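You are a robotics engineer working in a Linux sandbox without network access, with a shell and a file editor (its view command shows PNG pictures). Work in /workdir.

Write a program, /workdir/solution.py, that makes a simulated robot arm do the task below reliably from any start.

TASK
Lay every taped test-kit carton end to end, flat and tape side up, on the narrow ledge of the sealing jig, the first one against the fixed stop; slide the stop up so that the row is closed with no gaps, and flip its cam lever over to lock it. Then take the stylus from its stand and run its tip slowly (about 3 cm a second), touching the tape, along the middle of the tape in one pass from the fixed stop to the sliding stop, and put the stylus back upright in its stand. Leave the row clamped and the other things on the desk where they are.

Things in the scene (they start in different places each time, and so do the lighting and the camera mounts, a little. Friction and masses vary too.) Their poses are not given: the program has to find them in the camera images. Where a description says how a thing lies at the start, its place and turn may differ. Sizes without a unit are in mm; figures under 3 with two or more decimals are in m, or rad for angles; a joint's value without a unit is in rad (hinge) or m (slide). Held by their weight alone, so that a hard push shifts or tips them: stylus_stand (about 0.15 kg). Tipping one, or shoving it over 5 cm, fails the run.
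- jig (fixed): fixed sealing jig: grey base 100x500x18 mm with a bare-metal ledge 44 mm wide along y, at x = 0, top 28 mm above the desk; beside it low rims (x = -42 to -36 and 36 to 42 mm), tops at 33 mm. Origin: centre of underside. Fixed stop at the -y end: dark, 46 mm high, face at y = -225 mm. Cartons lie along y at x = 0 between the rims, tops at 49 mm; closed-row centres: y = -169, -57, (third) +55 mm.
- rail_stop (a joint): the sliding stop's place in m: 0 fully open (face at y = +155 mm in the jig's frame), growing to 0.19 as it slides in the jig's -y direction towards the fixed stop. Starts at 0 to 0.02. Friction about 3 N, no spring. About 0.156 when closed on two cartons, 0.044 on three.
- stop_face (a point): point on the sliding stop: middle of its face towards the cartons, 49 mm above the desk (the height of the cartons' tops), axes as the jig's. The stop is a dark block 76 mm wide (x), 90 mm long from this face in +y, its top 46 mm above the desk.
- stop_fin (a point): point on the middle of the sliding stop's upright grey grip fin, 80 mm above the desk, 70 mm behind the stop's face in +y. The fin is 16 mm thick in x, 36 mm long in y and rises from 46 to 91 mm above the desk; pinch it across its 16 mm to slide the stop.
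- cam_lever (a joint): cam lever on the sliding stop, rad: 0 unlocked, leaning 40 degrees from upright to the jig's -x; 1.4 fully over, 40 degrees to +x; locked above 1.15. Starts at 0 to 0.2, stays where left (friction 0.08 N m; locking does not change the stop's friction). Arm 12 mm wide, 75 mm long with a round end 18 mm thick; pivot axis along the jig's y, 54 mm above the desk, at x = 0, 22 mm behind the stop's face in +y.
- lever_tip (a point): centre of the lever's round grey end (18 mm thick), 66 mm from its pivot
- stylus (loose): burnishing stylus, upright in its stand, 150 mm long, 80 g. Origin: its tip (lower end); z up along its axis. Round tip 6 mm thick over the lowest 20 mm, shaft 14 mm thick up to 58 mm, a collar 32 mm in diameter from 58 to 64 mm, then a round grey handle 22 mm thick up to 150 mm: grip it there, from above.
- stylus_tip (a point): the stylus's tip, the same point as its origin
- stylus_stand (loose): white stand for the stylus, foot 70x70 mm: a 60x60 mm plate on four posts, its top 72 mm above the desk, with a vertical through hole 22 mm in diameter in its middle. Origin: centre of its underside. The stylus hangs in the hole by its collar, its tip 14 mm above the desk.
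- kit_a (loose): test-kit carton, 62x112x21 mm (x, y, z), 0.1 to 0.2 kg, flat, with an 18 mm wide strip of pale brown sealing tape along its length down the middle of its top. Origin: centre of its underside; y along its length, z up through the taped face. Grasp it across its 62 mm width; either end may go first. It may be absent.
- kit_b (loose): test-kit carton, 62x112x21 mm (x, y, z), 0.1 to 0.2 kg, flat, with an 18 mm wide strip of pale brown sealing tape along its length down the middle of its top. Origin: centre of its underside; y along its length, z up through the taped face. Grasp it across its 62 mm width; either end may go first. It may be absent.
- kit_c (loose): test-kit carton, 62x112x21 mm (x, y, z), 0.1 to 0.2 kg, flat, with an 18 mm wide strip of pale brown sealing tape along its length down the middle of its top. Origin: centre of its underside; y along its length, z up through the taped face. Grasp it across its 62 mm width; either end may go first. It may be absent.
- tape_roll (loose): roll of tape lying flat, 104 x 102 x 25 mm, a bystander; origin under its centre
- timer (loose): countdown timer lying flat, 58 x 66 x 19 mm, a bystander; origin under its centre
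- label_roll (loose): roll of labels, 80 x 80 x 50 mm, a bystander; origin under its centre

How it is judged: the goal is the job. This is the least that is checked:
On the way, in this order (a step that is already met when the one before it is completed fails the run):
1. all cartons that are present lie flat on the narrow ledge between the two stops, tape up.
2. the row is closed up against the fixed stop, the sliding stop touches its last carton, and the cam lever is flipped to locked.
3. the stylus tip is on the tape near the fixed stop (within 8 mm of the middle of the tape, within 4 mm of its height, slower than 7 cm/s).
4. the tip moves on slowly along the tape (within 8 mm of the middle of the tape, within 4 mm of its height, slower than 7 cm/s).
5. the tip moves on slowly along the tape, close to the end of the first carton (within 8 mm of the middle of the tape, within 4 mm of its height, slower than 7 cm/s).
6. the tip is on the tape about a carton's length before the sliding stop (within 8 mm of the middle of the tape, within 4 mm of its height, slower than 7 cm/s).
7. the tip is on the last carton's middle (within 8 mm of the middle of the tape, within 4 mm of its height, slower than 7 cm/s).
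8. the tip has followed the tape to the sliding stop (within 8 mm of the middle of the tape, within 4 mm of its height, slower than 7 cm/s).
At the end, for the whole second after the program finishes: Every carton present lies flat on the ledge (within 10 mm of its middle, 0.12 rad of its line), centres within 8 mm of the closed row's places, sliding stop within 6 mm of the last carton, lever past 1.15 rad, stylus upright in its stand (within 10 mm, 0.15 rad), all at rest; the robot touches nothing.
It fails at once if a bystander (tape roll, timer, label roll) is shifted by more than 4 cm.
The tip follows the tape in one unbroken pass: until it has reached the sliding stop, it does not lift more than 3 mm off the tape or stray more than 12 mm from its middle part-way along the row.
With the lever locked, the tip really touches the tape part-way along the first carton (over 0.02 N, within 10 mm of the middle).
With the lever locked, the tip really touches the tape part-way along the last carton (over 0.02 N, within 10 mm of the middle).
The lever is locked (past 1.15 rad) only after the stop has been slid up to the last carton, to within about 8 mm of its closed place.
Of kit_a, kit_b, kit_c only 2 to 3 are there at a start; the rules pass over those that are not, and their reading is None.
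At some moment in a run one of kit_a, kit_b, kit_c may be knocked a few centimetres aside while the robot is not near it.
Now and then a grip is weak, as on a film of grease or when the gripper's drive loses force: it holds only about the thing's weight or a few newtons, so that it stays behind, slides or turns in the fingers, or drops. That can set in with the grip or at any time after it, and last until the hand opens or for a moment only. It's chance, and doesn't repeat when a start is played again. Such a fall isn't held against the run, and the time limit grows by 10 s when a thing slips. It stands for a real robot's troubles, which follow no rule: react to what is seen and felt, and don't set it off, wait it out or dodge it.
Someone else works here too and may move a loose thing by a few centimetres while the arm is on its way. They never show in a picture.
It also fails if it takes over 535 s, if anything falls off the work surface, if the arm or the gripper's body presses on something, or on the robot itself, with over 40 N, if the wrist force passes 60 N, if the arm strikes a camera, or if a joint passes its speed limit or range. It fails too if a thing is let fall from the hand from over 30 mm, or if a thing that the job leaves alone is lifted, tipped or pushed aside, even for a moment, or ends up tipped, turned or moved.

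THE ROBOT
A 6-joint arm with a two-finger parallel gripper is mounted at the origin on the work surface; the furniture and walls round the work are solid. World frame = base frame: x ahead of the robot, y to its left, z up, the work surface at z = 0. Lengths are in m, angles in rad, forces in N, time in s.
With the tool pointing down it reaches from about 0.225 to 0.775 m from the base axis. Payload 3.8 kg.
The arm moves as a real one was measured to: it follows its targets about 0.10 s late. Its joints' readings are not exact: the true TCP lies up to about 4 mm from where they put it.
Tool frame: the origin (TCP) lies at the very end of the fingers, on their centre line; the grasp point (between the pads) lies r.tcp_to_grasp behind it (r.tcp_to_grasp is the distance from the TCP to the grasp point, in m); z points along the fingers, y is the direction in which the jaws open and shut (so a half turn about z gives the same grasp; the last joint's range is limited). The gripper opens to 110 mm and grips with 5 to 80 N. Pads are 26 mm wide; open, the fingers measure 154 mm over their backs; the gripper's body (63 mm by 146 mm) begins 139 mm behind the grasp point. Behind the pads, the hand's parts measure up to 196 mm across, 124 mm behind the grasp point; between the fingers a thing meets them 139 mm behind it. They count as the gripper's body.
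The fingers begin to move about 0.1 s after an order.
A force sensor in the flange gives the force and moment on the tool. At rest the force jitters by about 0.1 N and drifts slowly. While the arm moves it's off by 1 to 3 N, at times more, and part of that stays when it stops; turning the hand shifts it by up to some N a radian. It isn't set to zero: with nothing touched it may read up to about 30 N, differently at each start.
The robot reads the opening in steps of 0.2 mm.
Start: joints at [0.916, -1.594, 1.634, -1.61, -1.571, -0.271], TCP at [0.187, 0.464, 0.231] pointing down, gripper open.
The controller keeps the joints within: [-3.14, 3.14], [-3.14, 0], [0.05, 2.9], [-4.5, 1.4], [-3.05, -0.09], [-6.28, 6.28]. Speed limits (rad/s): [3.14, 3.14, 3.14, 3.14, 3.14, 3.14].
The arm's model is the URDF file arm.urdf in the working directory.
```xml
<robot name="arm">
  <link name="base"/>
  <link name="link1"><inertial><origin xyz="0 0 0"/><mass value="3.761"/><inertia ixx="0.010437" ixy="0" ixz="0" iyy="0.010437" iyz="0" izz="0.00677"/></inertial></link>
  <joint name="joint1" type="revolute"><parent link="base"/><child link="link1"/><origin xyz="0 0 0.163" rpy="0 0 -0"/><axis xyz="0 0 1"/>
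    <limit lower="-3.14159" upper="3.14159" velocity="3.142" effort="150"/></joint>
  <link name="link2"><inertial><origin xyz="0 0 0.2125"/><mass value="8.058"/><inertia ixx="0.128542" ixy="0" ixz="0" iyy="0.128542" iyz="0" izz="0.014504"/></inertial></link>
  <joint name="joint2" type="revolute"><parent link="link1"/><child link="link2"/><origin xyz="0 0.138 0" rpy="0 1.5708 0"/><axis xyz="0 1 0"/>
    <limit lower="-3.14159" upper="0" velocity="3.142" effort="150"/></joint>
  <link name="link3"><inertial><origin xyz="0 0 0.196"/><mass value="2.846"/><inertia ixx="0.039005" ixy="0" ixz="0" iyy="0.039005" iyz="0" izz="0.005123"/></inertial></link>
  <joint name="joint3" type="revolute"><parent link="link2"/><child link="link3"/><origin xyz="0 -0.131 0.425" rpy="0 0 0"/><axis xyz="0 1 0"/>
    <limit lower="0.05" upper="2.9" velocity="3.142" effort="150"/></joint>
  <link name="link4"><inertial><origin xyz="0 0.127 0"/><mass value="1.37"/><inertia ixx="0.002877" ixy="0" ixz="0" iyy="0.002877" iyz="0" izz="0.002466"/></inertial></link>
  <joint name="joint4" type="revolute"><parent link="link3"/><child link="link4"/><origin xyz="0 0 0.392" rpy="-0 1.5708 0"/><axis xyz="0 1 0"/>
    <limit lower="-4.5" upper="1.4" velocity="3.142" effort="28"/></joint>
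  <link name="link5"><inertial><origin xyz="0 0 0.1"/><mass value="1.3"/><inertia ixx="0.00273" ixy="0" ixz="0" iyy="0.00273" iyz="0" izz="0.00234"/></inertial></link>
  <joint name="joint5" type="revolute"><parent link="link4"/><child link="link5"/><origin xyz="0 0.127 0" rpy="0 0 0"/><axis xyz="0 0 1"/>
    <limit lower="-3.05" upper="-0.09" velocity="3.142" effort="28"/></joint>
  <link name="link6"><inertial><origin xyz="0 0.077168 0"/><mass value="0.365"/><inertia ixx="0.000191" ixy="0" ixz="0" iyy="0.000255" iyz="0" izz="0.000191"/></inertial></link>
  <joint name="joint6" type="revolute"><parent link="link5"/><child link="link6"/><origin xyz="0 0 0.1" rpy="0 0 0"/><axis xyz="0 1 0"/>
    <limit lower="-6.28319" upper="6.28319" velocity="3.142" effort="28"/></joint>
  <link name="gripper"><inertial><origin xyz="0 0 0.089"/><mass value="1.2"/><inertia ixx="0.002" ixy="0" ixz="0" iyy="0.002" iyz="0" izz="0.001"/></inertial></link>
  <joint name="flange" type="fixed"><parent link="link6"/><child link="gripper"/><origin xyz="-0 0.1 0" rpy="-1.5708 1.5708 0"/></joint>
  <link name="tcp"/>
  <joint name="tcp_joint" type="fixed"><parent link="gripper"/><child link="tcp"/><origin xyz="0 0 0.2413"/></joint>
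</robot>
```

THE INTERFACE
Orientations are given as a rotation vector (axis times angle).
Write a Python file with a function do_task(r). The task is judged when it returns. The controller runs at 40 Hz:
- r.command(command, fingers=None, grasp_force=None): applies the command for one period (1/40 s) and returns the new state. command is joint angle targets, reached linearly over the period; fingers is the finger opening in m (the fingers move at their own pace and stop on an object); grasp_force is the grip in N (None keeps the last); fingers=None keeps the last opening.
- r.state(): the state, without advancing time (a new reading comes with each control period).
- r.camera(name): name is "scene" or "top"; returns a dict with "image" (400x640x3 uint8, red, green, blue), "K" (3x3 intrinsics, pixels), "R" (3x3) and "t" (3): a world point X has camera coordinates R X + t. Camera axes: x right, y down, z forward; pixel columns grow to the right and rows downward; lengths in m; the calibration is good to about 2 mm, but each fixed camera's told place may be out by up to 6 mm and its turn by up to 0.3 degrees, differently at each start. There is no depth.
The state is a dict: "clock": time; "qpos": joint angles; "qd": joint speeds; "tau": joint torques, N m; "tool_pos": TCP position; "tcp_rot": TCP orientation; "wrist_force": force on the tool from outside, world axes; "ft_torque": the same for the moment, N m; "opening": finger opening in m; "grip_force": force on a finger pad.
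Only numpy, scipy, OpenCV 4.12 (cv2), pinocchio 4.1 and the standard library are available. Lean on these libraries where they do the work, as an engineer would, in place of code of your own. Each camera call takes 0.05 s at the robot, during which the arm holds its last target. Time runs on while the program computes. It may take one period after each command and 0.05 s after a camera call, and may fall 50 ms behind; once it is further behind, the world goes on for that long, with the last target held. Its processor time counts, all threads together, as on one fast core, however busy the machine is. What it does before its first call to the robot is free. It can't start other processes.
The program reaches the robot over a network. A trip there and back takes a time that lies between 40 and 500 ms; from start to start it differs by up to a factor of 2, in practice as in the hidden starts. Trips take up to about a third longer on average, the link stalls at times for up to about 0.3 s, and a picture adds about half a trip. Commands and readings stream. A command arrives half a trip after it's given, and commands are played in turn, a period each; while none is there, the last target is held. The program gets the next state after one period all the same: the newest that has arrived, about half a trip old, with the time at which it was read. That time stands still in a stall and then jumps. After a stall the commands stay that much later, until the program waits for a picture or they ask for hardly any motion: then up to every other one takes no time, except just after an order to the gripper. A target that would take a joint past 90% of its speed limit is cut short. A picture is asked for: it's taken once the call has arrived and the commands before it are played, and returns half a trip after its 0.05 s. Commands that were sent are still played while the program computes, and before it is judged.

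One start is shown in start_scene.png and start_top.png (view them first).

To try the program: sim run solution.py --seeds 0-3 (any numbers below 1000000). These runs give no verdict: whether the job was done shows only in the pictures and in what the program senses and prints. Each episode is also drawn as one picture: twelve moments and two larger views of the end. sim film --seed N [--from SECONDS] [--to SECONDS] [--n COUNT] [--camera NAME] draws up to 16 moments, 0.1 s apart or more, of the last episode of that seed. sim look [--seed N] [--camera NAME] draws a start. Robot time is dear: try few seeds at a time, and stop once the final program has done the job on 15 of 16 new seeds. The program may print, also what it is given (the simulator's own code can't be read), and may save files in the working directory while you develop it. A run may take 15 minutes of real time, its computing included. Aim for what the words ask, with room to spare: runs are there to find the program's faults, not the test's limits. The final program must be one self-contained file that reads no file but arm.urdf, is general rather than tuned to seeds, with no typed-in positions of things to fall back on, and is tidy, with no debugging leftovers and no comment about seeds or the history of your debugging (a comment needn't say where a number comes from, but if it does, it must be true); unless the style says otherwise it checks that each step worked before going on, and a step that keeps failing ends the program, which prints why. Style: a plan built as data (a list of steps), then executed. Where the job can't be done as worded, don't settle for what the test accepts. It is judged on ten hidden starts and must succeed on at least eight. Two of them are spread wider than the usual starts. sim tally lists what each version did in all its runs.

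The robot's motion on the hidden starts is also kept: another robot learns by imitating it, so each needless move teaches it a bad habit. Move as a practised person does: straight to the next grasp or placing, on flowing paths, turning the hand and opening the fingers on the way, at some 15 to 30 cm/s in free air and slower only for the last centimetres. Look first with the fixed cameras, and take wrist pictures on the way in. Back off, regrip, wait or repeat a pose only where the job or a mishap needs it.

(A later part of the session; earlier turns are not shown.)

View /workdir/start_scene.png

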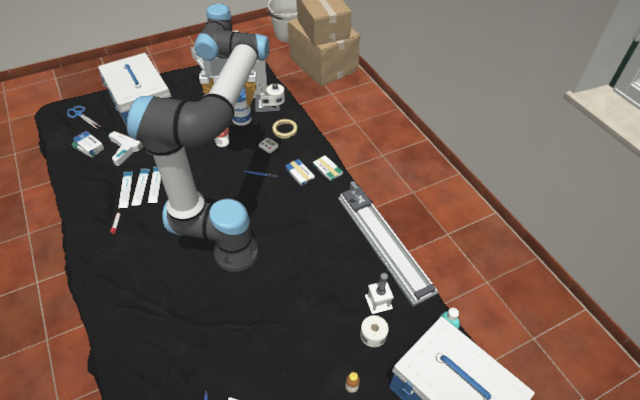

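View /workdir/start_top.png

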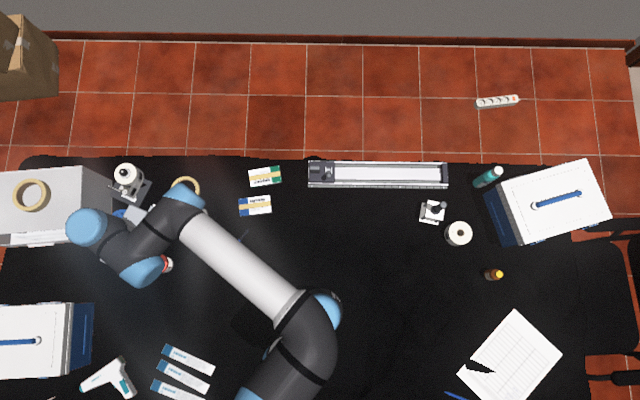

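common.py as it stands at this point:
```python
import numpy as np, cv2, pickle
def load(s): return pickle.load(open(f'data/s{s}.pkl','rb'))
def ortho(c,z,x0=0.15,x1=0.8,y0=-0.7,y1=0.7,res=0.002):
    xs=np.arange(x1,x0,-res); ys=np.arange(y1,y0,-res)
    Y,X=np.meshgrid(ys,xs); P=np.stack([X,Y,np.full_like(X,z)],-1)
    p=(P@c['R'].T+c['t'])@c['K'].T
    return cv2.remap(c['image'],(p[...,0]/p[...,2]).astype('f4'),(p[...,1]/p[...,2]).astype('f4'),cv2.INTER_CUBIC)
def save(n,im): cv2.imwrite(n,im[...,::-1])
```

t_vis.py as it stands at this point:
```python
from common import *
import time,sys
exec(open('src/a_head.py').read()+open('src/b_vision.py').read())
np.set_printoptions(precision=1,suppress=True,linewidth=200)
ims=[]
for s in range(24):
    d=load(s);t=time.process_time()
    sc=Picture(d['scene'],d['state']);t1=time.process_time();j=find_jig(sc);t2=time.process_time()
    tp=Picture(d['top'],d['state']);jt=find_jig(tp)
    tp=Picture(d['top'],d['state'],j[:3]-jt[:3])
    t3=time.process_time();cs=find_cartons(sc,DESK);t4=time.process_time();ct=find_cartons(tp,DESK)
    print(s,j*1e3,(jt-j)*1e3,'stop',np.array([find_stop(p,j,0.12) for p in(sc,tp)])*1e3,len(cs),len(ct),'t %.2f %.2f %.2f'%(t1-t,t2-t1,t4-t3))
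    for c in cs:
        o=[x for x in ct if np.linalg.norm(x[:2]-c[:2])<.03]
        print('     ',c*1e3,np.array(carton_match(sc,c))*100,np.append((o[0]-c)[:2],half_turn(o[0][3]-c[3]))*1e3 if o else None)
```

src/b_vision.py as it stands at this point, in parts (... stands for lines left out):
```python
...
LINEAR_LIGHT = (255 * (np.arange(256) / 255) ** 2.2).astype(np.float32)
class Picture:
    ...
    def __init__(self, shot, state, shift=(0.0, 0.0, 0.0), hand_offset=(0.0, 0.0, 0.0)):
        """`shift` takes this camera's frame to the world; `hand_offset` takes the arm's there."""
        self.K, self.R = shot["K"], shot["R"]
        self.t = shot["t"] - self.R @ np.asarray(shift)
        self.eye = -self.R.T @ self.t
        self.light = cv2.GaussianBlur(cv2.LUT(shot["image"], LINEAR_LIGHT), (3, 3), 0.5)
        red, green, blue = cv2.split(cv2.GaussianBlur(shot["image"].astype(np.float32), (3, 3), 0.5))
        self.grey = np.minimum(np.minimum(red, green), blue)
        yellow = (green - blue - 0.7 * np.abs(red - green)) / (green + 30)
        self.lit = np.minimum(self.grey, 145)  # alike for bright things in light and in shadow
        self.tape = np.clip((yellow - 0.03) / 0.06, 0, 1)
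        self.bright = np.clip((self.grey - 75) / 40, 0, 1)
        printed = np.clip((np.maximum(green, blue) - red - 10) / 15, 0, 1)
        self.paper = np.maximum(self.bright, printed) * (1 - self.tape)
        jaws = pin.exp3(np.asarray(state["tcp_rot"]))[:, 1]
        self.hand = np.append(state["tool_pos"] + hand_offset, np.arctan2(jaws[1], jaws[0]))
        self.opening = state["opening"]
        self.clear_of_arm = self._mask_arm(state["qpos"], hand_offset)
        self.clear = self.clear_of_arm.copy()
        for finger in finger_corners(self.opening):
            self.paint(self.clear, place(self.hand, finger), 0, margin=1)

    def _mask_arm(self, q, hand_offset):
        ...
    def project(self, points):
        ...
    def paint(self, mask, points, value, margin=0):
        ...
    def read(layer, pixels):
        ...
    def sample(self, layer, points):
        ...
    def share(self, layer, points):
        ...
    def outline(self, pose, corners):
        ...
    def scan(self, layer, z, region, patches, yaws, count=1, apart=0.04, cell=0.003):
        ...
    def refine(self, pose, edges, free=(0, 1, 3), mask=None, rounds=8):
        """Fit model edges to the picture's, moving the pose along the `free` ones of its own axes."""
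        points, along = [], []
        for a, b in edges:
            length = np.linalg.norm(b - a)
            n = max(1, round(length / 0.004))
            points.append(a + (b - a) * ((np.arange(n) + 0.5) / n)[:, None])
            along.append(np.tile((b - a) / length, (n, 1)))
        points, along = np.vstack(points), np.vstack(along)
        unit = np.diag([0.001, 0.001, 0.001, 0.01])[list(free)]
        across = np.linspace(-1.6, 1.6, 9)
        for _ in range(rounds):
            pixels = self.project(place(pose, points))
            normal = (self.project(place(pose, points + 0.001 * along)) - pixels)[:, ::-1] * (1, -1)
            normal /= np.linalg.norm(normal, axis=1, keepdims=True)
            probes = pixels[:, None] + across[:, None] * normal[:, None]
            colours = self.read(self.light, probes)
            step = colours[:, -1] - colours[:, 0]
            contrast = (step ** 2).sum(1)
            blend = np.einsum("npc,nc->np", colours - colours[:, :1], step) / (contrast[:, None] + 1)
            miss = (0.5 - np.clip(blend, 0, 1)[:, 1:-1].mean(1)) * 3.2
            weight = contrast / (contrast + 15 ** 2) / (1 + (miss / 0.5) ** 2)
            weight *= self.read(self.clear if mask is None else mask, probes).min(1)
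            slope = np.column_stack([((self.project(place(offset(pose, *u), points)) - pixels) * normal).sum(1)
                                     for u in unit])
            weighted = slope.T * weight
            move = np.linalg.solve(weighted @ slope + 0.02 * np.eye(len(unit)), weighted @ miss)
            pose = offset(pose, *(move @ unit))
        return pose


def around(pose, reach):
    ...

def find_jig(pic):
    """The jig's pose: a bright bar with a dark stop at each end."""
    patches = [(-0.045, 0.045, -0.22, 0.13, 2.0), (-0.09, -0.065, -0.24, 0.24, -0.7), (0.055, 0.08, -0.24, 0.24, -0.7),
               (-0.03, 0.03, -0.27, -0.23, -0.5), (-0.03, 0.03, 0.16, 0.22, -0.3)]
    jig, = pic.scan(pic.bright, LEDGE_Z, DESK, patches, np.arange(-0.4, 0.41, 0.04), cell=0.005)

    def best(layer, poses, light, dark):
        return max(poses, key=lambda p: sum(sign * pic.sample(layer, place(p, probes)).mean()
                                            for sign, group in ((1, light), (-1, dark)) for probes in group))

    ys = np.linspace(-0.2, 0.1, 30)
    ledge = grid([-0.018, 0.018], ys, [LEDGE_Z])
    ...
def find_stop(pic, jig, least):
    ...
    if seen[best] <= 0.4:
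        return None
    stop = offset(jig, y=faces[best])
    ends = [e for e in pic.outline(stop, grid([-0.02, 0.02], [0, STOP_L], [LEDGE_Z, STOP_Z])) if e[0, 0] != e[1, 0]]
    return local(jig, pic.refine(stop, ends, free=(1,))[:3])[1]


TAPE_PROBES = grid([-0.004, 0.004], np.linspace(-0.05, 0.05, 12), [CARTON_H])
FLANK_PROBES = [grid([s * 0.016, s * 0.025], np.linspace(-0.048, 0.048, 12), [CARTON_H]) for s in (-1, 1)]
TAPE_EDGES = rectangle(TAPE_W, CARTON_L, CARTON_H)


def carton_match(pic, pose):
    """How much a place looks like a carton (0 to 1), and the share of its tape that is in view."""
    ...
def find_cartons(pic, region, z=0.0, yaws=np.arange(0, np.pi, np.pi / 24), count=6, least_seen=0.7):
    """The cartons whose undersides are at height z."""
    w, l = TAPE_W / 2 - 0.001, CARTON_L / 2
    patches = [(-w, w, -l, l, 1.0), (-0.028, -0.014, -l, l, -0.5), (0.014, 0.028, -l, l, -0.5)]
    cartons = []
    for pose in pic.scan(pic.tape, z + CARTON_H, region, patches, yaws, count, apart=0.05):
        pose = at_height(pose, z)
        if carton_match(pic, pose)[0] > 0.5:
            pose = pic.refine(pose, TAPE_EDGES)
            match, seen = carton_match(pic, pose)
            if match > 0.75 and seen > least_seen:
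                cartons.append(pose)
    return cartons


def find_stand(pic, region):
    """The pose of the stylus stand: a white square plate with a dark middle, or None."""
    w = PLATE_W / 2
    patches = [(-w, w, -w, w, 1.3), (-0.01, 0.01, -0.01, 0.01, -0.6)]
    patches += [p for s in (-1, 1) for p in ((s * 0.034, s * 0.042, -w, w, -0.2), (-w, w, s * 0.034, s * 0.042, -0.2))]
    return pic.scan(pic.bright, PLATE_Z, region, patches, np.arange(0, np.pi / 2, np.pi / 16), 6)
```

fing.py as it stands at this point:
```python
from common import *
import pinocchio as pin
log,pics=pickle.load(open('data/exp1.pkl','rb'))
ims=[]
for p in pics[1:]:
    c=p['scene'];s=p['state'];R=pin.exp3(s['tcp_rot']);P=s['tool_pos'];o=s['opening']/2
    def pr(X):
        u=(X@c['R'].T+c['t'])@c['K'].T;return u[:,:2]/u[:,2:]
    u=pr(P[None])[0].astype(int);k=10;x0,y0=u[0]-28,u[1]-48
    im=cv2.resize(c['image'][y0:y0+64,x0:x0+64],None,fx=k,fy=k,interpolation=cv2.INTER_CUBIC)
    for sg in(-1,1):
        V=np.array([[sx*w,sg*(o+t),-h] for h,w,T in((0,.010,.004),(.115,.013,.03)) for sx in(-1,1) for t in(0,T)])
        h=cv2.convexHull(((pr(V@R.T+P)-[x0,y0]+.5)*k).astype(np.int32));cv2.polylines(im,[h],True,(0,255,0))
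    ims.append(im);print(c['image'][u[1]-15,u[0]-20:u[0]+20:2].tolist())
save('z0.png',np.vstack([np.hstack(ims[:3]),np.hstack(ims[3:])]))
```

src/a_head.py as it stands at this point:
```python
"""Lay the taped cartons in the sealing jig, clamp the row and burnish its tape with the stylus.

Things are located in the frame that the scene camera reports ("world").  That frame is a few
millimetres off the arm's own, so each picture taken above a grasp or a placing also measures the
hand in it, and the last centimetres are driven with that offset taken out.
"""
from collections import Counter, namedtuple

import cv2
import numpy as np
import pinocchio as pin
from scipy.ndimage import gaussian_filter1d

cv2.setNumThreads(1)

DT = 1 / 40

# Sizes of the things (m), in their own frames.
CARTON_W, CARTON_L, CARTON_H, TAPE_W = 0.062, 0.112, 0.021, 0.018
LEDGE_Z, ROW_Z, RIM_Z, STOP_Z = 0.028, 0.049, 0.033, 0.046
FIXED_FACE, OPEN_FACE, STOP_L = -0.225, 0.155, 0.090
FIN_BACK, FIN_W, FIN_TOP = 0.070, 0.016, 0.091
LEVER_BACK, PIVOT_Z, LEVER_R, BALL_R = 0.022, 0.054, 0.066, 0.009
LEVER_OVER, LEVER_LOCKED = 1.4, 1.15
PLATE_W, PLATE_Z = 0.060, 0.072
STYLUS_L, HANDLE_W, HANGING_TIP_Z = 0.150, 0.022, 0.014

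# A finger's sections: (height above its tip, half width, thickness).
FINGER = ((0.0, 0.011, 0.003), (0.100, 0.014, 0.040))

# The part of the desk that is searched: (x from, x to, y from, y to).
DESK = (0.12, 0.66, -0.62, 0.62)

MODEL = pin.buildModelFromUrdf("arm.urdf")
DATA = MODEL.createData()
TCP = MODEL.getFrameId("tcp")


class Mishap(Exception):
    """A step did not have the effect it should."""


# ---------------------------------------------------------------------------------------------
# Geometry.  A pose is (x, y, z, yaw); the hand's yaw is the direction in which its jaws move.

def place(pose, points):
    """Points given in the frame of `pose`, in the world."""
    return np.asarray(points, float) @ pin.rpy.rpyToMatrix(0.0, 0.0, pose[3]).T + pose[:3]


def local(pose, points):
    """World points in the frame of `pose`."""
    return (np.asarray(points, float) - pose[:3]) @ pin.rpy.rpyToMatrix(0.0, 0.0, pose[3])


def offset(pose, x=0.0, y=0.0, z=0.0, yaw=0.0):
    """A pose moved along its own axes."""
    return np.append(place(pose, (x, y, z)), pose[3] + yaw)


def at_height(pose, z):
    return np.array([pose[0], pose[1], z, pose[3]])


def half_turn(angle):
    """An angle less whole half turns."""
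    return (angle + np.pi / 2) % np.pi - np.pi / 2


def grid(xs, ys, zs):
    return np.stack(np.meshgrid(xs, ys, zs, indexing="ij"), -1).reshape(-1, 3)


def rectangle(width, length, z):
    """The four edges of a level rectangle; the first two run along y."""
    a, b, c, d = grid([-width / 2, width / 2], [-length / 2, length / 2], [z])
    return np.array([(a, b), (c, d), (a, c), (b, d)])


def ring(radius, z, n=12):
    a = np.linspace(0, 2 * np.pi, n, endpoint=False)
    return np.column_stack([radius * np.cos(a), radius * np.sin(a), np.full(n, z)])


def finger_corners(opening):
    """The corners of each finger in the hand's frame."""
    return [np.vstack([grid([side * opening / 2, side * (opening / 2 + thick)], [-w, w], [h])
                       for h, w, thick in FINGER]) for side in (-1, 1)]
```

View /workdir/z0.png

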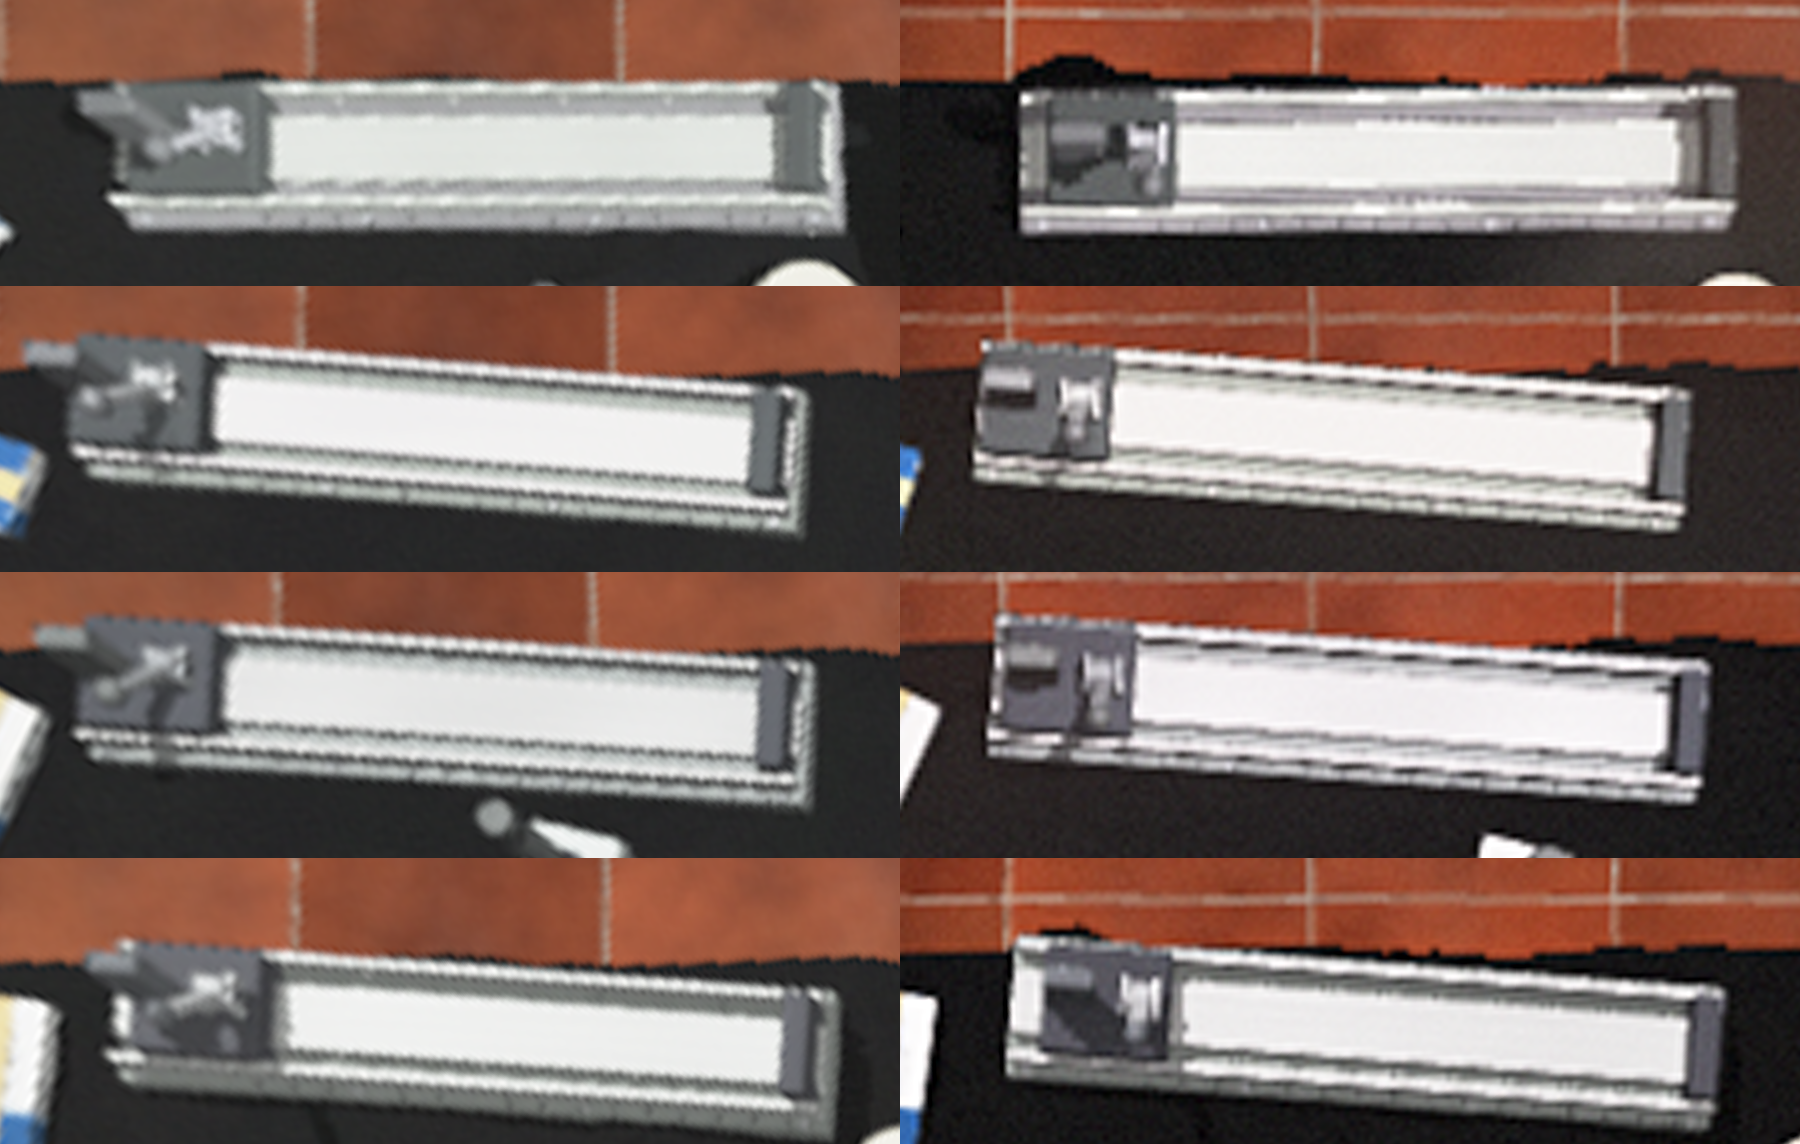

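```bash
cd /workdir; python - <<'E'
s=open('src/b_vision.py').read()
a=s.index('    def best(layer');b=s.index('TAPE_PROBES =')
s=s[:a]+'''    def best(layer, poses, light, dark=()):
        def level(probes):
            return pic.sample(layer, np.array([place(pose, probes) for pose in poses])).mean(1)
        return poses[np.argmax(sum(map(level, light)) - sum(map(level, dark)))]

    def nearby(pose, step, n):
        return [offset(pose, i * step, yaw=j * step * 6) for i in range(-n, n + 1) for j in range(-n, n + 1)]

    ys = np.linspace(-0.2, 0.1, 60)
    ledge, rims = grid([-0.018, 0.018], ys, [LEDGE_Z]), grid([-0.039, 0.039], ys, [RIM_Z])
    jig = best(pic.grey, nearby(at_height(jig, 0.0), 0.0015, 7), [ledge, rims],
               [grid([x], ys, [z]) for x, z in ((-0.026, LEDGE_Z), (-0.056, 0.0), (0.054, 0.018))])
    face_z = LEDGE_Z if local(jig, pic.eye)[1] > FIXED_FACE else STOP_Z
    face = grid(np.linspace(-0.018, 0.018, 8), [FIXED_FACE], [face_z])
    jig = best(pic.grey, [offset(jig, y=y) for y in np.arange(-0.1, 0.1, 0.001)],
               [face + (0, 0.004, 0)] + [grid([-0.039], [s * 0.246, s * 0.24], [RIM_Z]) for s in (-1, 1)],
               [face - (0, 0.004, 0)] + [grid([-0.039], [s * 0.254, s * 0.26], [RIM_Z]) for s in (-1, 1)])
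    jig = best(pic.light[..., 2].copy(), nearby(jig, 0.0003, 6), [rims])
    rim_ends = [grid([-0.042, -0.036], [y], [RIM_Z]) for y in (-0.25, 0.25)]
    jig = pic.refine(jig, rim_ends + [face[[2, 5]]], free=(1,))
    if pic.sample(pic.bright, place(jig, ledge)).mean() < 0.8:
        raise Mishap("the jig is not to be seen")
    return jig


def find_stop(pic, jig, least):
    """The y of the sliding stop's face in the jig's frame, known to be `least` or more; None if hidden."""
    faces = np.arange(least - 0.01, OPEN_FACE + 0.006, 0.001)
    block = grid([-0.03, -0.02, 0.02, 0.03], [0.002, 0.006, 0.045, 0.06, 0.075, 0.085], [STOP_Z])
    ahead = grid([-0.005, 0.0, 0.005], [-0.02, -0.016], [STOP_Z])
    behind = grid([-0.039, -0.015, 0.015, 0.039], [STOP_L + 0.005, STOP_L + 0.009], [STOP_Z])
    pale = np.maximum(np.clip((pic.grey - 90) / 60, 0, 1), pic.tape)
    (dark, seen), (before, _), (after, _) = (pic.share(pale, place(jig, probes + grid([0], faces, [0])[:, None]))
                                             for probes in (block, ahead, behind))
    best = np.argmax(np.where(seen > 0.4, before + 0.5 * after - 2 * dark, -np.inf))
    return faces[best] if seen[best] > 0.4 else None


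'''+s[b:]
s=s.replace('''        self.lit = np.minimum(self.grey, 145)  # alike for bright things in light and in shadow
''','')
a=s.index('def find_stand')
s=s[:a]+'''def find_stand(pic, region):
    """The pose of the stylus stand, or None: a white square plate above a white foot, with a dark middle."""
    w = PLATE_W / 2
    patches = [(-w, w, -w, w, 1.3), (-0.01, 0.01, -0.01, 0.01, -0.3)]
    patches += [p for s in (-1, 1) for p in ((s * 0.034, s * 0.042, -w, w, -0.2), (-w, w, s * 0.034, s * 0.042, -0.2))]
    plate = np.vstack([ring(0.023, PLATE_Z, 16), grid([-0.025, 0.025], [-0.025, 0.025], [PLATE_Z])])
    foot = np.vstack([np.linspace(a, b, 6) for a, b in rectangle(0.062, 0.062, 0.004)])
    best, best_score = None, 0.7
    for pose in pic.scan(pic.bright, PLATE_Z, region, patches, np.arange(0, np.pi / 2, np.pi / 16), 12, 0.02):
        pose = at_height(pose, 0.0)
        pose = pic.refine(pose, rectangle(PLATE_W, PLATE_W, PLATE_Z), rounds=5)
        solid = np.vstack([grid([-0.036, 0.036], [-0.036, 0.036], [PLATE_Z]), grid([-0.042, 0.042], [-0.042, 0.042], [0])])
        beyond = np.vstack([np.linspace(a, b, 5) for a, b in pic.outline(pose, solid)])
        (white, seen), (under, _), (outside, _) = (pic.share(pic.bright, place(pose, p)) for p in (plate, foot, beyond))
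        score = white * under * (1 - 0.7 * outside)
        if DEBUG: print('   ', pose * 1e3, np.array([white, under, outside, score]) * 100)
        if seen > 0.6 and score > best_score:
            best, best_score = pose, score
    return best


def find_fingers(pic):
    """How far the fingers are seen from where the picture expects them, or None if they are not seen."""
    fingers = finger_corners(pic.opening)
    hand = pic.hand
    inside = np.vstack([np.linspace(f[:4].mean(0), f[4:].mean(0), 12)[4:10] for f in fingers])
    seen = pic.sample(pic.clear_of_arm, place(hand, inside)) > 0.9
    if seen.mean() < 0.4:
        return None
    colours = pic.sample(pic.light, place(hand, inside))[seen]
    brown = colours[(colours[:, 0] > 2 * colours[:, 2]) & (colours[:, 1] > 1.5 * colours[:, 2])]
    if len(brown) < 2:
        return None
    colour = np.median(brown, 0)
    x, y = pic.project(hand[:3]).astype(int)
    window = np.s_[max(y - 50, 0):y + 30, max(x - 50, 0):x + 50]
    alike = np.zeros_like(pic.grey)
    alike[window] = np.linalg.norm(pic.light[window] - colour, axis=2) < 0.3 * np.linalg.norm(colour)
    model = np.zeros_like(pic.grey)
    for finger in fingers:
        pic.paint(model, place(hand, finger), 1)
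    model = ((2 * model - cv2.dilate(model, np.ones((5, 5)))) * pic.clear_of_arm)[window]
    score = cv2.matchTemplate(np.pad(alike[window], 6), model, cv2.TM_CCORR)
    if score.max() < 0.35 * (model > 0).sum():
        return None
    pixels = np.array(cv2.minMaxLoc(score)[3]) - 6
    slope = (pic.project(hand[:3] + 0.001 * np.eye(3)[:2]) - pic.project(hand[:3])).T / 0.001
    hand = hand + np.append(np.linalg.solve(slope, pixels), (0, 0))
    edges = [e for f in fingers for e in pic.outline(hand, f) if e[:, 2].min() == 0]
    return (pic.refine(hand, edges, free=(0, 1), mask=pic.clear_of_arm) - pic.hand)[:3]


'''
open('src/b_vision.py','w').write(s)
E
python t_vis.py | awk '/stop/{print} !/stop/&&!/None/{gsub(/[][]/,"");x+=$7;y+=$8;n++}END{print x/n,y/n}'
cat > t_s.py <<'E'
from common import *
import time
exec(open('src/a_head.py').read()+open('src/b_vision.py').read())
np.set_printoptions(precision=1,suppress=True,linewidth=200)
for s in range(24):
    DEBUG=s in(0,23)
    d=load(s);t=time.process_time();sc=Picture(d['scene'],d['state']);a=find_stand(sc,DESK);t=time.process_time()-t
    DEBUG=False;b=find_stand(Picture(d['top'],d['state']),DESK)
    print(s,None if a is None else a*1e3,None if b is None else b*1e3,round(t,2))
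log,pics=pickle.load(open('data/exp1.pkl','rb'))
for p in pics:
    f=find_fingers(Picture(p['scene'],p['state']));print(None if f is None else f*1e3)
E
python t_s.py
```

```text
0 [ 473.7 -150.2    0.    14.4] [ 6.  -2.2  0.  -7.2] stop [141. 144.] 3 3 t 0.03 0.19 0.07
1 [ 480.3 -145.9    0.    69.2] [-7.8  9.3  0.   1.8] stop [140. 143.] 2 2 t 0.00 0.05 0.07
2 [ 471.1 -179.2    0.   -67.4] [ 7.5 -6.4  0.   0.4] stop [135. 136.] 3 2 t 0.00 0.05 0.07
3 [ 469.6 -194.4    0.    16.2] [ 1.3 -0.7  0.  -0. ] stop [135. 141.] 3 3 t 0.00 0.05 0.08
4 [ 477.8 -174.2    0.   -63.8] [-0.3  2.   0.  -7.2] stop [145. 146.] 3 3 t 0.00 0.05 0.07
5 [ 480.8 -158.6    0.   -29.2] [  0.4   3.6   0.  -10.8] stop [148. 145.] 3 3 t 0.00 0.05 0.07
6 [ 481.7 -181.1    0.   -18. ] [-0.9 -5.9  0.   0. ] stop [134. 139.] 2 2 t 0.00 0.05 0.07
7 [ 475.7 -150.8    0.   -45.4] [7.4 1.3 0.  3.6] stop [145. 150.] 2 1 t 0.00 0.05 0.07
8 [ 482.1 -148.9    0.    47.2] [-8.3  0.7  0.  -3.6] stop [132. 139.] 2 1 t 0.00 0.05 0.07
9 [ 484.1 -181.     0.    43.6] [ 6.6 -4.7  0.   0. ] stop [150. 148.] 3 2 t 0.00 0.05 0.08
10 [ 490.9 -187.3    0.   -60.2] [-6.3 -0.1  0.   0.4] stop [142. 145.] 2 2 t 0.00 0.05 0.07
11 [ 460.8 -179.6    0.   -72.8] [ 2.   4.8  0.  -1.8] stop [132. 135.] 3 3 t 0.00 0.05 0.08
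12 [ 474.8 -153.8    0.   -52.6] [-2.3 10.4  0.  -3.6] stop [147. 150.] 3 3 t 0.00 0.05 0.08
13 [ 484.5 -154.7    0.   -40. ] [3.9 3.1 0.  1.8] stop [150. 151.] 2 2 t 0.00 0.05 0.07
14 [ 483.3 -175.3    0.    58. ] [-1.6  1.7  0.   4. ] stop [134. 138.] 3 3 t 0.00 0.05 0.08
15 [ 482.7 -157.9    0.   -78.2] [-2.3  8.   0.   5.4] stop [151. 160.] 3 3 t 0.00 0.05 0.07
16 [ 482.7 -175.     0.   -27.4] [-6.4 -8.1  0.   5.8] stop [131. 137.] 3 3 t 0.00 0.05 0.08
17 [ 483.  -191.6    0.   -18.4] [-5.1 -0.2  0.  -1.4] stop [138. 143.] 3 3 t 0.00 0.05 0.08
18 [ 479.9 -164.1    0.   -71. ] [-4.5 10.2  0.   1.8] stop [149. 146.] 2 2 t 0.00 0.05 0.08
19 [ 463.9 -150.9    0.   -65.6] [14.8 12.1  0.  -1.4] stop [132. 137.] 3 2 t 0.00 0.05 0.08
20 [ 476.5 -173.4    0.     1.8] [ -5.2 -10.7   0.    9. ] stop [126. 144.] 2 2 t 0.00 0.05 0.07
21 [ 489.1 -162.     0.   -67.4] [-0.1 -0.1  0.   0. ] stop [149. 149.] 3 2 t 0.00 0.05 0.08
22 [ 466.  -194.6    0.    23.4] [ 7.8 -0.7  0.  -1.4] stop [137. 144.] 3 3 t 0.00 0.05 0.08
23 [ 481.  -165.4    0.   -63.8] [-0.4 -4.4  0.  -1.8] stop [136. 140.] 2 1 t 0.00 0.05 0.08
-0.475 -2.95
    [310.2 400.5   0.  558.4] [99.9 16.1  3.6 15.6]
    [ 416.9  138.1    0.  1412.5] [100.   39.7  27.3  32.1]
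    [ 416.7  306.8    0.  1471.7] [100.   36.2  47.8  24.1]
    [ 330.9  215.     0.  1353.4] [100.   20.   10.9  18.5]
    [ 242.7 -357.7    0.  1382.5] [98.2 28.6 22.6 23.6]
    [ 335.3  235.3    0.  1375.9] [100.   33.2   7.1  31.5]
    [ 269.4 -323.5    0.  1395.9] [93.7 91.1  0.5 85.1]
    [ 419.3  157.8    0.  1450.3] [100.   35.3  15.9  31.4]
    [ 418.2  326.8    0.  1492.4] [100.   46.3  34.6  35.1]
    [ 344.7 -470.6    0.  1197.5] [95.6 76.7  5.7 70.4]
    [ 376.1 -591.4    0.   296.7] [100.  100.   72.6  49.2]
    [ 356.1 -595.1    0.   117.7] [ 99.7 100.   64.6  54.7]
0 [ 269.4 -323.5    0.  1395.9] [ 274.7 -327.6    0.  1410.1] 0.21
1 [ 306.7 -353.     0.   -49.9] [ 299.2 -347.2    0.   -51.7] 0.05
2 [ 326.2 -397.7    0.  1288.1] [ 333.  -405.6    0.  1319.6] 0.05
3 [ 340.6 -290.8    0.  1358.5] [ 341.6 -293.9    0.  1374.9] 0.05
4 [ 345.3 -322.1    0.  1369.6] [ 344.  -320.9    0.  1374. ] 0.05
5 [ 308.3 -367.     0.  1293.2] [ 306.2 -365.5    0.  1297.5] 0.05
6 [ 361.1 -358.     0.   -86. ] [ 359.4 -365.9    0.  -103.2] 0.05
7 [472.7 -60.6   0.  -29.5] [ 292.5 -311.6    0.   188.4] 0.05
8 [ 367.  -317.6    0.   -75. ] None 0.05
9 None [ 324.3 -279.     0.   245.7] 0.05
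10 [ 316.6 -366.8    0.   206.1] [ 311.5 -369.3    0.   207.3] 0.05
11 [ 302.6 -339.7    0.  1316.9] [ 304.  -337.7    0.  1355.9] 0.05
12 [ 325.4 -281.7    0.  1334.2] [ 322.2 -273.8    0.  1333.4] 0.05
13 [ 347.9 -268.4    0.  1259.8] [ 351.4 -267.2    0.  1267.7] 0.05
14 [ 296.9 -299.9    0.   151. ] [ 297.  -302.2    0.   145.1] 0.05
15 [ 279.2 -345.1    0.  1461.9] [ 277.6 -341.8    0.  1467.6] 0.05
16 [ 310.3 -305.5    0.   228. ] [ 304.4 -315.6    0.   209.4] 0.05
17 [ 307.8 -300.8    0.    65.1] [ 301.7 -302.2    0.    67.5] 0.05
18 [ 339.6 -309.3    0.    44.9] [ 336.3 -301.4    0.    34.7] 0.05
19 [ 328.6 -294.9    0.    17.7] [ 343.2 -286.2    0.    -1.1] 0.05
20 [ 314.8 -303.9    0.   223.5] [ 309.4 -307.9    0.   313.4] 0.05
21 [ 350.5 -270.1    0.  1335.1] [ 350.1 -273.4    0.  1335.2] 0.05
22 [ 315.  -299.6    0.   209.7] [ 321.2 -302.6    0.   203.4] 0.05
    [307.5 398.6   0.  711.8] [99.4 57.5 26.  46.8]
    [ 388.9  220.     0.  1099. ] [100.   16.2  10.   15. ]
    [ 273.1  301.9    0.  1211.8] [100.    5.   22.8   4.2]
    [ 396.7  235.9    0.  1135.6] [100.   35.5   7.   33.7]
    [ 350.  -316.7    0.  1394.4] [91.2 90.2  6.9 78.3]
    [ 319.2 -351.     0.  1360.3] [99.1 61.2 43.6 42.2]
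    [ 289.5  295.6    0.  1239.2] [100.   10.9  35.7   8.2]
    [ 315.3  282.     0.  1046.8] [88.7  4.9 18.   3.8]
    [ 380.  -590.4    0.   313.5] [100.  100.   69.6  51.3]
    [ 303.8 -424.     0.  1183.1] [98.  64.9  8.6 59.7]
    [ 273.9 -447.8    0.   815.1] [77.4 34.8 35.3 20.2]
    [ 357.8 -594.7    0.   139.4] [ 98.6 100.   60.5  56.8]
23 [ 350.  -316.7    0.  1394.4] [ 349.2 -322.4    0.  1423. ] 0.05
[0.1 0.  0. ]
[1.7 1.7 0. ]
[4.1 8.  0. ]
[-0.1 -0.6  0. ]
[-3.1 -2.5  0. ]
[0.2 4.7 0. ]
[-1.9  0.8  0. ]
```

```bash
cd /workdir; cat > t_f.py <<'E'
from common import *
from scipy.optimize import least_squares
exec(open('src/a_head.py').read()+open('src/b_vision.py').read())
np.set_printoptions(precision=1,suppress=True,linewidth=200)
log,pics=pickle.load(open('data/exp1.pkl','rb'))
P=[Picture(p['scene'],p['state']) for p in pics[1:]]
def res(x):
    w0,t0,w1,t1,g0,g1=x[:6]*1e-3;out=[]
    for i,pic in enumerate(P):
        hand=pic.hand+np.append(x[6+2*i:8+2*i]*1e-3,(0,0));o=pic.opening/2
        F=[np.vstack([grid([s*(o+g),s*(o+t)],[-w,w],[h]) for h,w,t,g in((0,w0,t0,g0),(.1,w1,t1,g1))]) for s in(-1,1)]
        u=pic.project(pic.hand[:3]).astype(int);x0,y0=u[0]-28,u[1]-24
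        yy,xx=np.mgrid[y0:y0+36,x0:x0+56];d=np.full(xx.shape,1e9)
        for f in F:
            h=cv2.convexHull(pic.project(place(hand,f)).astype('f4'))[:,0].astype(float);e=np.roll(h,-1,0)-h;n=e[:,::-1]*(1,-1)/np.linalg.norm(e,axis=1)[:,None]
            if ((h.mean(0)-h)*n).sum()>0:n=-n
            d=np.minimum(d,np.max([(xx-a[0])*m[0]+(yy-a[1])*m[1] for a,m in zip(h,n)],0))
        al=1/(1+np.exp(np.clip(d/.42,-30,30)))
        if i not in C:
            L=pic.light[yy,xx];c=np.median(L[d<-1.5],0)
            from scipy.ndimage import distance_transform_edt as edt
            idx=edt(d<2.2,return_indices=True)[1];bg=L[idx[0],idx[1]];st=c-bg
            C[i]=(((L-bg)*st).sum(-1)/((st**2).sum(-1)+1),(abs(d)<2)*pic.clear_of_arm[yy,xx]*(yy>pic.project(hand[:3]+(0,0,.08))[1]+5))
        out.append(((al-C[i][0])*C[i][1]).ravel())
    return np.concatenate(out)
x=np.r_[12,3,14,40,0,0,np.zeros(12)]
for it in range(5):
    C={};x=least_squares(res,x,loss='cauchy',f_scale=.15,diff_step=None,x_scale=1,max_nfev=15,jac=lambda x:np.column_stack([(res(x+.1*e)-res(x-.1*e))/.2 for e in np.eye(len(x))])).x;print(x[:6],x[6:].reshape(-1,2).tolist().__repr__()[:0],x[6:])
E
python t_f.py
```

```text
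[12.9 -0.4 13.1 47.5  3.6 -0.5]  [ 4.4  9.5  6.2 11.9  2.9  4.6  0.5  1.9  3.1  7.7  0.7  3.8]
[13.5  0.8 13.2 46.6  2.1 -0. ]  [ 3.5  6.3  5.6 10.2  1.4  2.6 -0.9  0.6  2.8  6.4 -0.3  2.6]
[13.6  0.8 13.  46.8  2.  -0.6]  [ 3.6  6.6  5.6 10.2  1.4  2.5 -0.9  0.9  2.7  6.3 -0.3  2.5]
[13.6  0.8 12.9 46.8  2.  -0.7]  [ 3.6  6.6  5.6 10.2  1.4  2.4 -1.   0.8  2.7  6.3 -0.3  2.5]
[13.6  0.8 12.9 46.8  2.  -0.7]  [ 3.6  6.6  5.6 10.2  1.4  2.4 -1.   0.8  2.7  6.3 -0.3  2.5]
```

```bash
cd /workdir; python - <<'E'
s=open('src/a_head.py').read()
s=s.replace("FINGER = ((0.0, 0.011, 0.003), (0.100, 0.014, 0.040))","FINGER = ((0.0, 0.013, 0.001), (0.095, 0.013, 0.044))")
s=s.replace("import Counter, namedtuple","import Counter, deque, namedtuple").replace("from scipy.ndimage import gaussian_filter1d","from scipy.ndimage import gaussian_filter1d\nfrom scipy.optimize import minimize")
open('src/a_head.py','w').write(s)
s=open('src/b_vision.py').read()
s=s.replace('''    jig = best(pic.light[..., 2].copy(), nearby(jig, 0.0003, 6), [rims])
''','''    crests = pic.light[..., 2].copy()
    x, yaw = minimize(lambda v: -pic.sample(crests, place(offset(jig, v[0], yaw=v[1]), rims)).mean(), (0, 0),
                      method="Nelder-Mead", options={"initial_simplex": [(0, 0), (-0.001, 0), (0, 0.005)]}).x
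    jig = offset(jig, x, yaw=yaw)
''')
s=s.replace('''along the `free` ones of its own axes."""''','''along the `free` ones of its own axes.

        Returns the pose and the share of the edges in view that the picture bears out.
        """''')
s=s.replace('''            weight *= self.read(self.clear if mask is None else mask, probes).min(1)
''','''            seen = self.read(self.clear if mask is None else mask, probes).min(1)
            weight *= seen
''').replace('''            pose = offset(pose, *(move @ unit))
        return pose
''','''            pose = offset(pose, *(move @ unit))
        return pose, weight.sum() / (seen.sum() + 1)
''')
s=s.replace("jig = pic.refine","jig, _ = pic.refine").replace("pose = pic.refine(pose, TAPE","pose, _ = pic.refine(pose, TAPE").replace("mask=pic.clear_of_arm) - pic.hand","mask=pic.clear_of_arm)[0] - pic.hand")
a=s.index('def find_stand');b=s.index('def find_fingers')
s=s[:a]+'''def find_stand(pic, region, stylus):
    """The pose of the stylus stand, or None: a white square plate above a white foot, with or without the stylus."""
    w = PLATE_W / 2
    patches = [(-w, w, -w, w, 1.3), (-0.012, 0.012, -0.012, 0.012, -0.7 if stylus else 0.0)]
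    patches += [p for s in (-1, 1) for p in ((s * 0.034, s * 0.042, -w, w, -0.2), (-w, w, s * 0.034, s * 0.042, -0.2))]
    plate = np.vstack([ring(0.023, PLATE_Z, 16), grid([-0.025, 0.025], [-0.025, 0.025], [PLATE_Z])])
    foot = np.vstack([np.linspace(a, b, 6) for a, b in rectangle(0.062, 0.062, 0.004)])
    best, best_score = None, 0.35
    for pose in pic.scan(pic.bright, PLATE_Z, region, patches, np.arange(0, np.pi / 2, np.pi / 16), 12, 0.015):
        pose = at_height(pose, 0.0)
        if pic.share(pic.bright, place(pose, foot))[0] < 0.5:
            continue
        near = [e for e in rectangle(0.07, 0.07, 0.002) if e.mean(0)[:2] @ local(pose, pic.eye)[:2] > 0]
        pose, support = pic.refine(pose, list(rectangle(PLATE_W, PLATE_W, PLATE_Z)) + near)
        (white, seen), (under, _) = (pic.share(pic.bright, place(pose, p)) for p in (plate, foot))
        score = white * under * support
        if DEBUG: print('   ', pose * 1e3, np.array([white, under, support, score]) * 100)
        if seen > 0.6 and score > best_score:
            best, best_score = pose, score
    return best


'''+s[b:]
open('src/b_vision.py','w').write(s)
E
python t_vis.py | awk '/stop/{print} !/stop/&&!/None/{gsub(/[][]/,"");x+=$7;y+=$8;n++}END{print x/n,y/n}'
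sed -i 's/find_stand(sc,DESK)/find_stand(sc,DESK,True)/; s/,DESK)$/,DESK,True)/; s/DEBUG=s in(0,23)/DEBUG=True/' t_s.py; python t_s.py
```

```text
0 [ 473.8 -150.2    0.    14.6] [ 5.7 -2.2  0.  -5.7] stop [141. 145.] 3 3 t 0.01 0.05 0.08
1 [ 480.3 -145.9    0.    69.4] [-8.   9.3  0.   0.7] stop [140. 143.] 2 2 t 0.00 0.05 0.08
2 [ 471.  -179.2    0.   -66.4] [ 7.7 -6.4  0.  -0.7] stop [134. 136.] 3 2 t 0.00 0.05 0.08
3 [ 469.4 -194.4    0.    16.5] [ 1.5 -0.7  0.  -0.5] stop [135. 141.] 3 3 t 0.00 0.05 0.08
4 [ 477.8 -174.4    0.   -62.7] [-0.3  2.2  0.  -8.9] stop [145. 147.] 3 3 t 0.00 0.05 0.08
5 [ 481.  -158.5    0.   -30.3] [ 0.1  3.6  0.  -8.5] stop [148. 145.] 3 3 t 0.00 0.05 0.08
6 [ 481.9 -181.2    0.   -18.4] [-1.3 -5.9  0.   1.3] stop [134. 139.] 2 2 t 0.00 0.05 0.08
7 [ 475.8 -150.9    0.   -45.6] [7.  1.4 0.  2.9] stop [145. 150.] 2 1 t 0.00 0.05 0.07
8 [ 482.2 -148.9    0.    46.4] [-8.6  0.7  0.  -0.5] stop [132. 139.] 2 1 t 0.00 0.05 0.08
9 [ 484.1 -181.1    0.    44.8] [ 6.7 -4.6  0.  -1.8] stop [150. 148.] 3 2 t 0.00 0.05 0.08
10 [ 490.9 -187.3    0.   -59.9] [-6.4 -0.   0.   0.9] stop [142. 145.] 2 2 t 0.00 0.05 0.08
11 [ 460.7 -179.6    0.   -72.8] [ 2.1  4.8  0.  -1.6] stop [132. 135.] 3 3 t 0.00 0.05 0.08
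12 [ 474.8 -153.8    0.   -51.9] [-2.3 10.4  0.  -3.8] stop [147. 150.] 3 3 t 0.00 0.05 0.08
13 [ 484.5 -154.7    0.   -39.5] [3.9 3.2 0.  0.4] stop [150. 151.] 2 2 t 0.00 0.05 0.08
14 [ 483.3 -175.3    0.    59. ] [-1.7  1.8  0.   4.2] stop [134. 139.] 3 3 t 0.00 0.05 0.08
15 [ 482.7 -157.9    0.   -77.8] [-2.4  8.   0.   6.8] stop [151. 160.] 3 3 t 0.00 0.05 0.07
16 [ 482.7 -175.     0.   -28.6] [-6.5 -8.1  0.   6.4] stop [131. 137.] 3 3 t 0.00 0.05 0.08
17 [ 482.9 -191.5    0.   -18.4] [-4.9 -0.2  0.  -1.1] stop [138. 143.] 3 3 t 0.00 0.05 0.08
18 [ 479.9 -164.1    0.   -70.7] [-4.6 10.2  0.   2.6] stop [149. 146.] 2 2 t 0.00 0.05 0.08
19 [ 464.  -150.8    0.   -66.6] [14.9 12.   0.  -1.2] stop [132. 137.] 3 2 t 0.00 0.05 0.07
20 [ 476.7 -173.4    0.     0.7] [ -5.2 -10.7   0.   10.1] stop [127. 144.] 2 2 t 0.00 0.05 0.07
21 [ 488.9 -162.     0.   -67.2] [ 0.2 -0.1  0.  -1.1] stop [149. 149.] 3 2 t 0.00 0.05 0.08
22 [ 466.  -194.6    0.    21.9] [ 7.5 -0.7  0.  -3.1] stop [137. 144.] 3 3 t 0.00 0.05 0.08
23 [ 480.9 -165.3    0.   -63.4] [-0.2 -4.5  0.  -3.3] stop [136. 140.] 2 1 t 0.00 0.05 0.08
-0.421429 -2.9625
    [ 269.7 -322.6    0.  1406.1] [92.8 90.7 78.9 66.4]
0 [ 269.7 -322.6    0.  1406.1] [ 274.5 -327.4    0.  1409.5] 0.04
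    [ 307.3 -352.5    0.   -53.1] [87.4 86.6 75.2 57. ]
    [456.4  65.5   0.   74.7] [57.8 84.1 44.7 21.7]
1 [ 307.3 -352.5    0.   -53.1] [ 299.4 -347.6    0.   -61.7] 0.04
    [ 326.7 -396.8    0.  1303.5] [89.8 86.5 77.8 60.5]
    [482.6  18.3   0.  374.6] [66.6 57.7 32.  12.3]
    [ 206.8 -478.9    0.  1159.8] [98.  69.4 33.3 22.6]
2 [ 326.7 -396.8    0.  1303.5] [ 333.1 -405.3    0.  1307.7] 0.04
    [ 341.2 -290.2    0.  1364.8] [92.4 92.9 79.8 68.5]
    [465.6   5.3   0.  534.5] [68.5 71.1 40.3 19.6]
3 [ 341.2 -290.2    0.  1364.8] [ 341.6 -293.9    0.  1369.3] 0.04
    [ 345.2 -321.7    0.  1376.1] [90.3 91.7 84.4 69.8]
    [ 314.9 -355.7    0.  1375.2] [98.7 50.6 40.5 20.2]
4 [ 345.2 -321.7    0.  1376.1] [ 343.8 -321.     0.  1372.3] 0.04
    [ 308.6 -366.4    0.  1310.7] [88.6 89.2 81.8 64.6]
    [ 327.1 -495.3    0.  1122.6] [95.1 68.4 30.4 19.8]
5 [ 308.6 -366.4    0.  1310.7] [ 306.1 -365.8    0.  1297.7] 0.04
    [ 361.7 -357.9    0.  1474.3] [88.5 88.7 79.8 62.6]
    [ 332.  -390.9    0.  1444.3] [99.3 55.6 39.  21.5]
    [485.2  18.4   0.  477.2] [71.9 73.6 38.3 20.3]
    [392.2 491.6   0.  319.5] [45.2 50.  27.3  6.2]
6 [ 361.7 -357.9    0.  1474.3] [ 359.5 -366.1    0.  -111.8] 0.04
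    [ 286.5 -310.2    0.   192.1] [86.9 80.5 75.8 53.1]
    [ 284.5 -469.2    0.  1161. ] [95.  62.4 34.  20.2]
    [399.  440.1   0.  923.5] [45.  54.2 34.7  8.4]
    [419.8 493.9   0.  500.7] [32.1 58.6 30.2  5.7]
7 [ 286.5 -310.2    0.   192.1] [ 292.5 -311.6    0.   189.6] 0.04
    [ 367.5 -317.     0.   -77.6] [89.5 85.2 78.1 59.5]
    [336.  355.4   0.  199.9] [100.   68.4  58.9  40.3]
    [470.4  43.9   0.  379.9] [75.4 78.  37.5 22. ]
8 [ 367.5 -317.     0.   -77.6] [ 357.9 -318.2    0.   -79.3] 0.04
    [ 317.3 -271.6    0.   252.4] [85.2 82.4 78.  54.7]
    [ 300.7 -478.3    0.   394.8] [95.2 61.7 31.  18.2]
9 [ 317.3 -271.6    0.   252.4] [ 324.1 -278.8    0.   239.5] 0.04
    [ 317.3 -366.1    0.   201.9] [92.8 91.  76.7 64.7]
    [401.6 377.4   0.  613.3] [100.   53.1  58.1  30.8]
    [428.6 333.8   0.  591.1] [88.8 56.5 49.7 25. ]
    [ 352.4 -351.4    0.   548.2] [48.6 61.2 32.9  9.8]
10 [ 317.3 -366.1    0.   201.9] [ 311.3 -370.     0.   203.2] 0.04
    [ 303.3 -339.     0.  1351.1] [90.6 92.3 73.8 61.7]
    [473.5  16.7   0.  403.8] [77.  60.4 45.  20.9]
11 [ 303.3 -339.     0.  1351.1] [ 304.2 -337.6    0.  1347.3] 0.04
    [ 325.7 -281.     0.  1340.8] [89.  92.3 82.9 68.1]
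12 [ 325.7 -281.     0.  1340.8] [ 322.  -274.     0.  1334.5] 0.04
    [ 348.6 -267.6    0.  1264.7] [92.1 93.6 78.  67.3]
13 [ 348.6 -267.6    0.  1264.7] [ 351.8 -267.8    0.  1278.3] 0.04
    [ 297.7 -299.3    0.   137. ] [91.8 91.1 75.8 63.4]
    [423.7 304.4   0.  207.3] [100.   53.2  54.   28.8]
14 [ 297.7 -299.3    0.   137. ] [ 296.6 -302.5    0.   132.6] 0.04
    [ 279.3 -344.2    0.  1481.7] [85.5 86.2 74.6 55. ]
15 [ 279.3 -344.2    0.  1481.7] [ 277.3 -341.9    0.   -96. ] 0.04
    [ 311.1 -304.8    0.   210.6] [86.3 83.7 73.9 53.4]
    [ 309.6 -445.5    0.   444.6] [95.  62.4 31.7 18.8]
16 [ 311.1 -304.8    0.   210.6] [ 304.3 -316.     0.   210.8] 0.04
    [ 308.3 -300.3    0.    71. ] [84.7 86.1 77.8 56.8]
17 [ 308.3 -300.3    0.    71. ] [ 301.9 -302.4    0.    63.8] 0.04
    [ 340.2 -308.9    0.    41.7] [90.  87.2 75.2 59. ]
    [383.  287.    0.  416.7] [100.   74.2  49.9  37. ]
    [ 311.4 -343.7    0.     4.6] [98.4 61.8 48.4 29.4]
18 [ 340.2 -308.9    0.    41.7] [ 336.1 -301.6    0.    39.6] 0.04
    [ 329.  -293.7    0.    30.8] [86.7 87.8 76.  57.9]
    [475.7  44.4   0.  353.2] [73.6 68.4 37.8 19. ]
    [414.3 191.3   0.  117. ] [100.   56.   51.8  29. ]
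    [ 426.5  553.     0.  1069.5] [43.3 47.6 43.9  9.1]
19 [ 329.  -293.7    0.    30.8] [ 342.9 -286.5    0.     6.5] 0.04
    [ 314.4 -303.6    0.   283.3] [99.2 96.5 74.5 71.4]
    [ 324.2 -263.9    0.  1095.6] [50.3 66.6 27.9  9.4]
20 [ 314.4 -303.6    0.   283.3] [ 309.4 -308.6    0.   308.6] 0.04
    [ 351.  -269.3    0.  1334.2] [90.3 90.1 77.2 62.8]
    [501.9  45.    0.  367.2] [60.3 72.  31.6 13.7]
    [ 288.5 -462.1    0.   436.7] [95.  68.5 30.8 20. ]
21 [ 351.  -269.3    0.  1334.2] [ 350.4 -273.7    0.  1334.4] 0.04
    [ 315.4 -299.1    0.   200.6] [86.9 87.4 78.5 59.6]
22 [ 315.4 -299.1    0.   200.6] [ 320.9 -302.6    0.   200.1] 0.04
    [ 350.3 -315.7    0.  1400.3] [90.6 89.5 71.3 57.8]
    [307.9 398.7   0.  685.8] [99.3 58.3 60.1 34.8]
    [492.4  31.2   0.  348.2] [71.3 68.  32.8 15.9]
23 [ 350.3 -315.7    0.  1400.3] [ 349.1 -322.6    0.  1401.1] 0.04
[ 3.4 10.6  0. ]
[3.2 5.2 0. ]
[4.7 8.8 0. ]
[0.7 1.3 0. ]
[-1.8 -0.5  0. ]
[1.3 3.9 0. ]
[-1.1  1.3  0. ]
```

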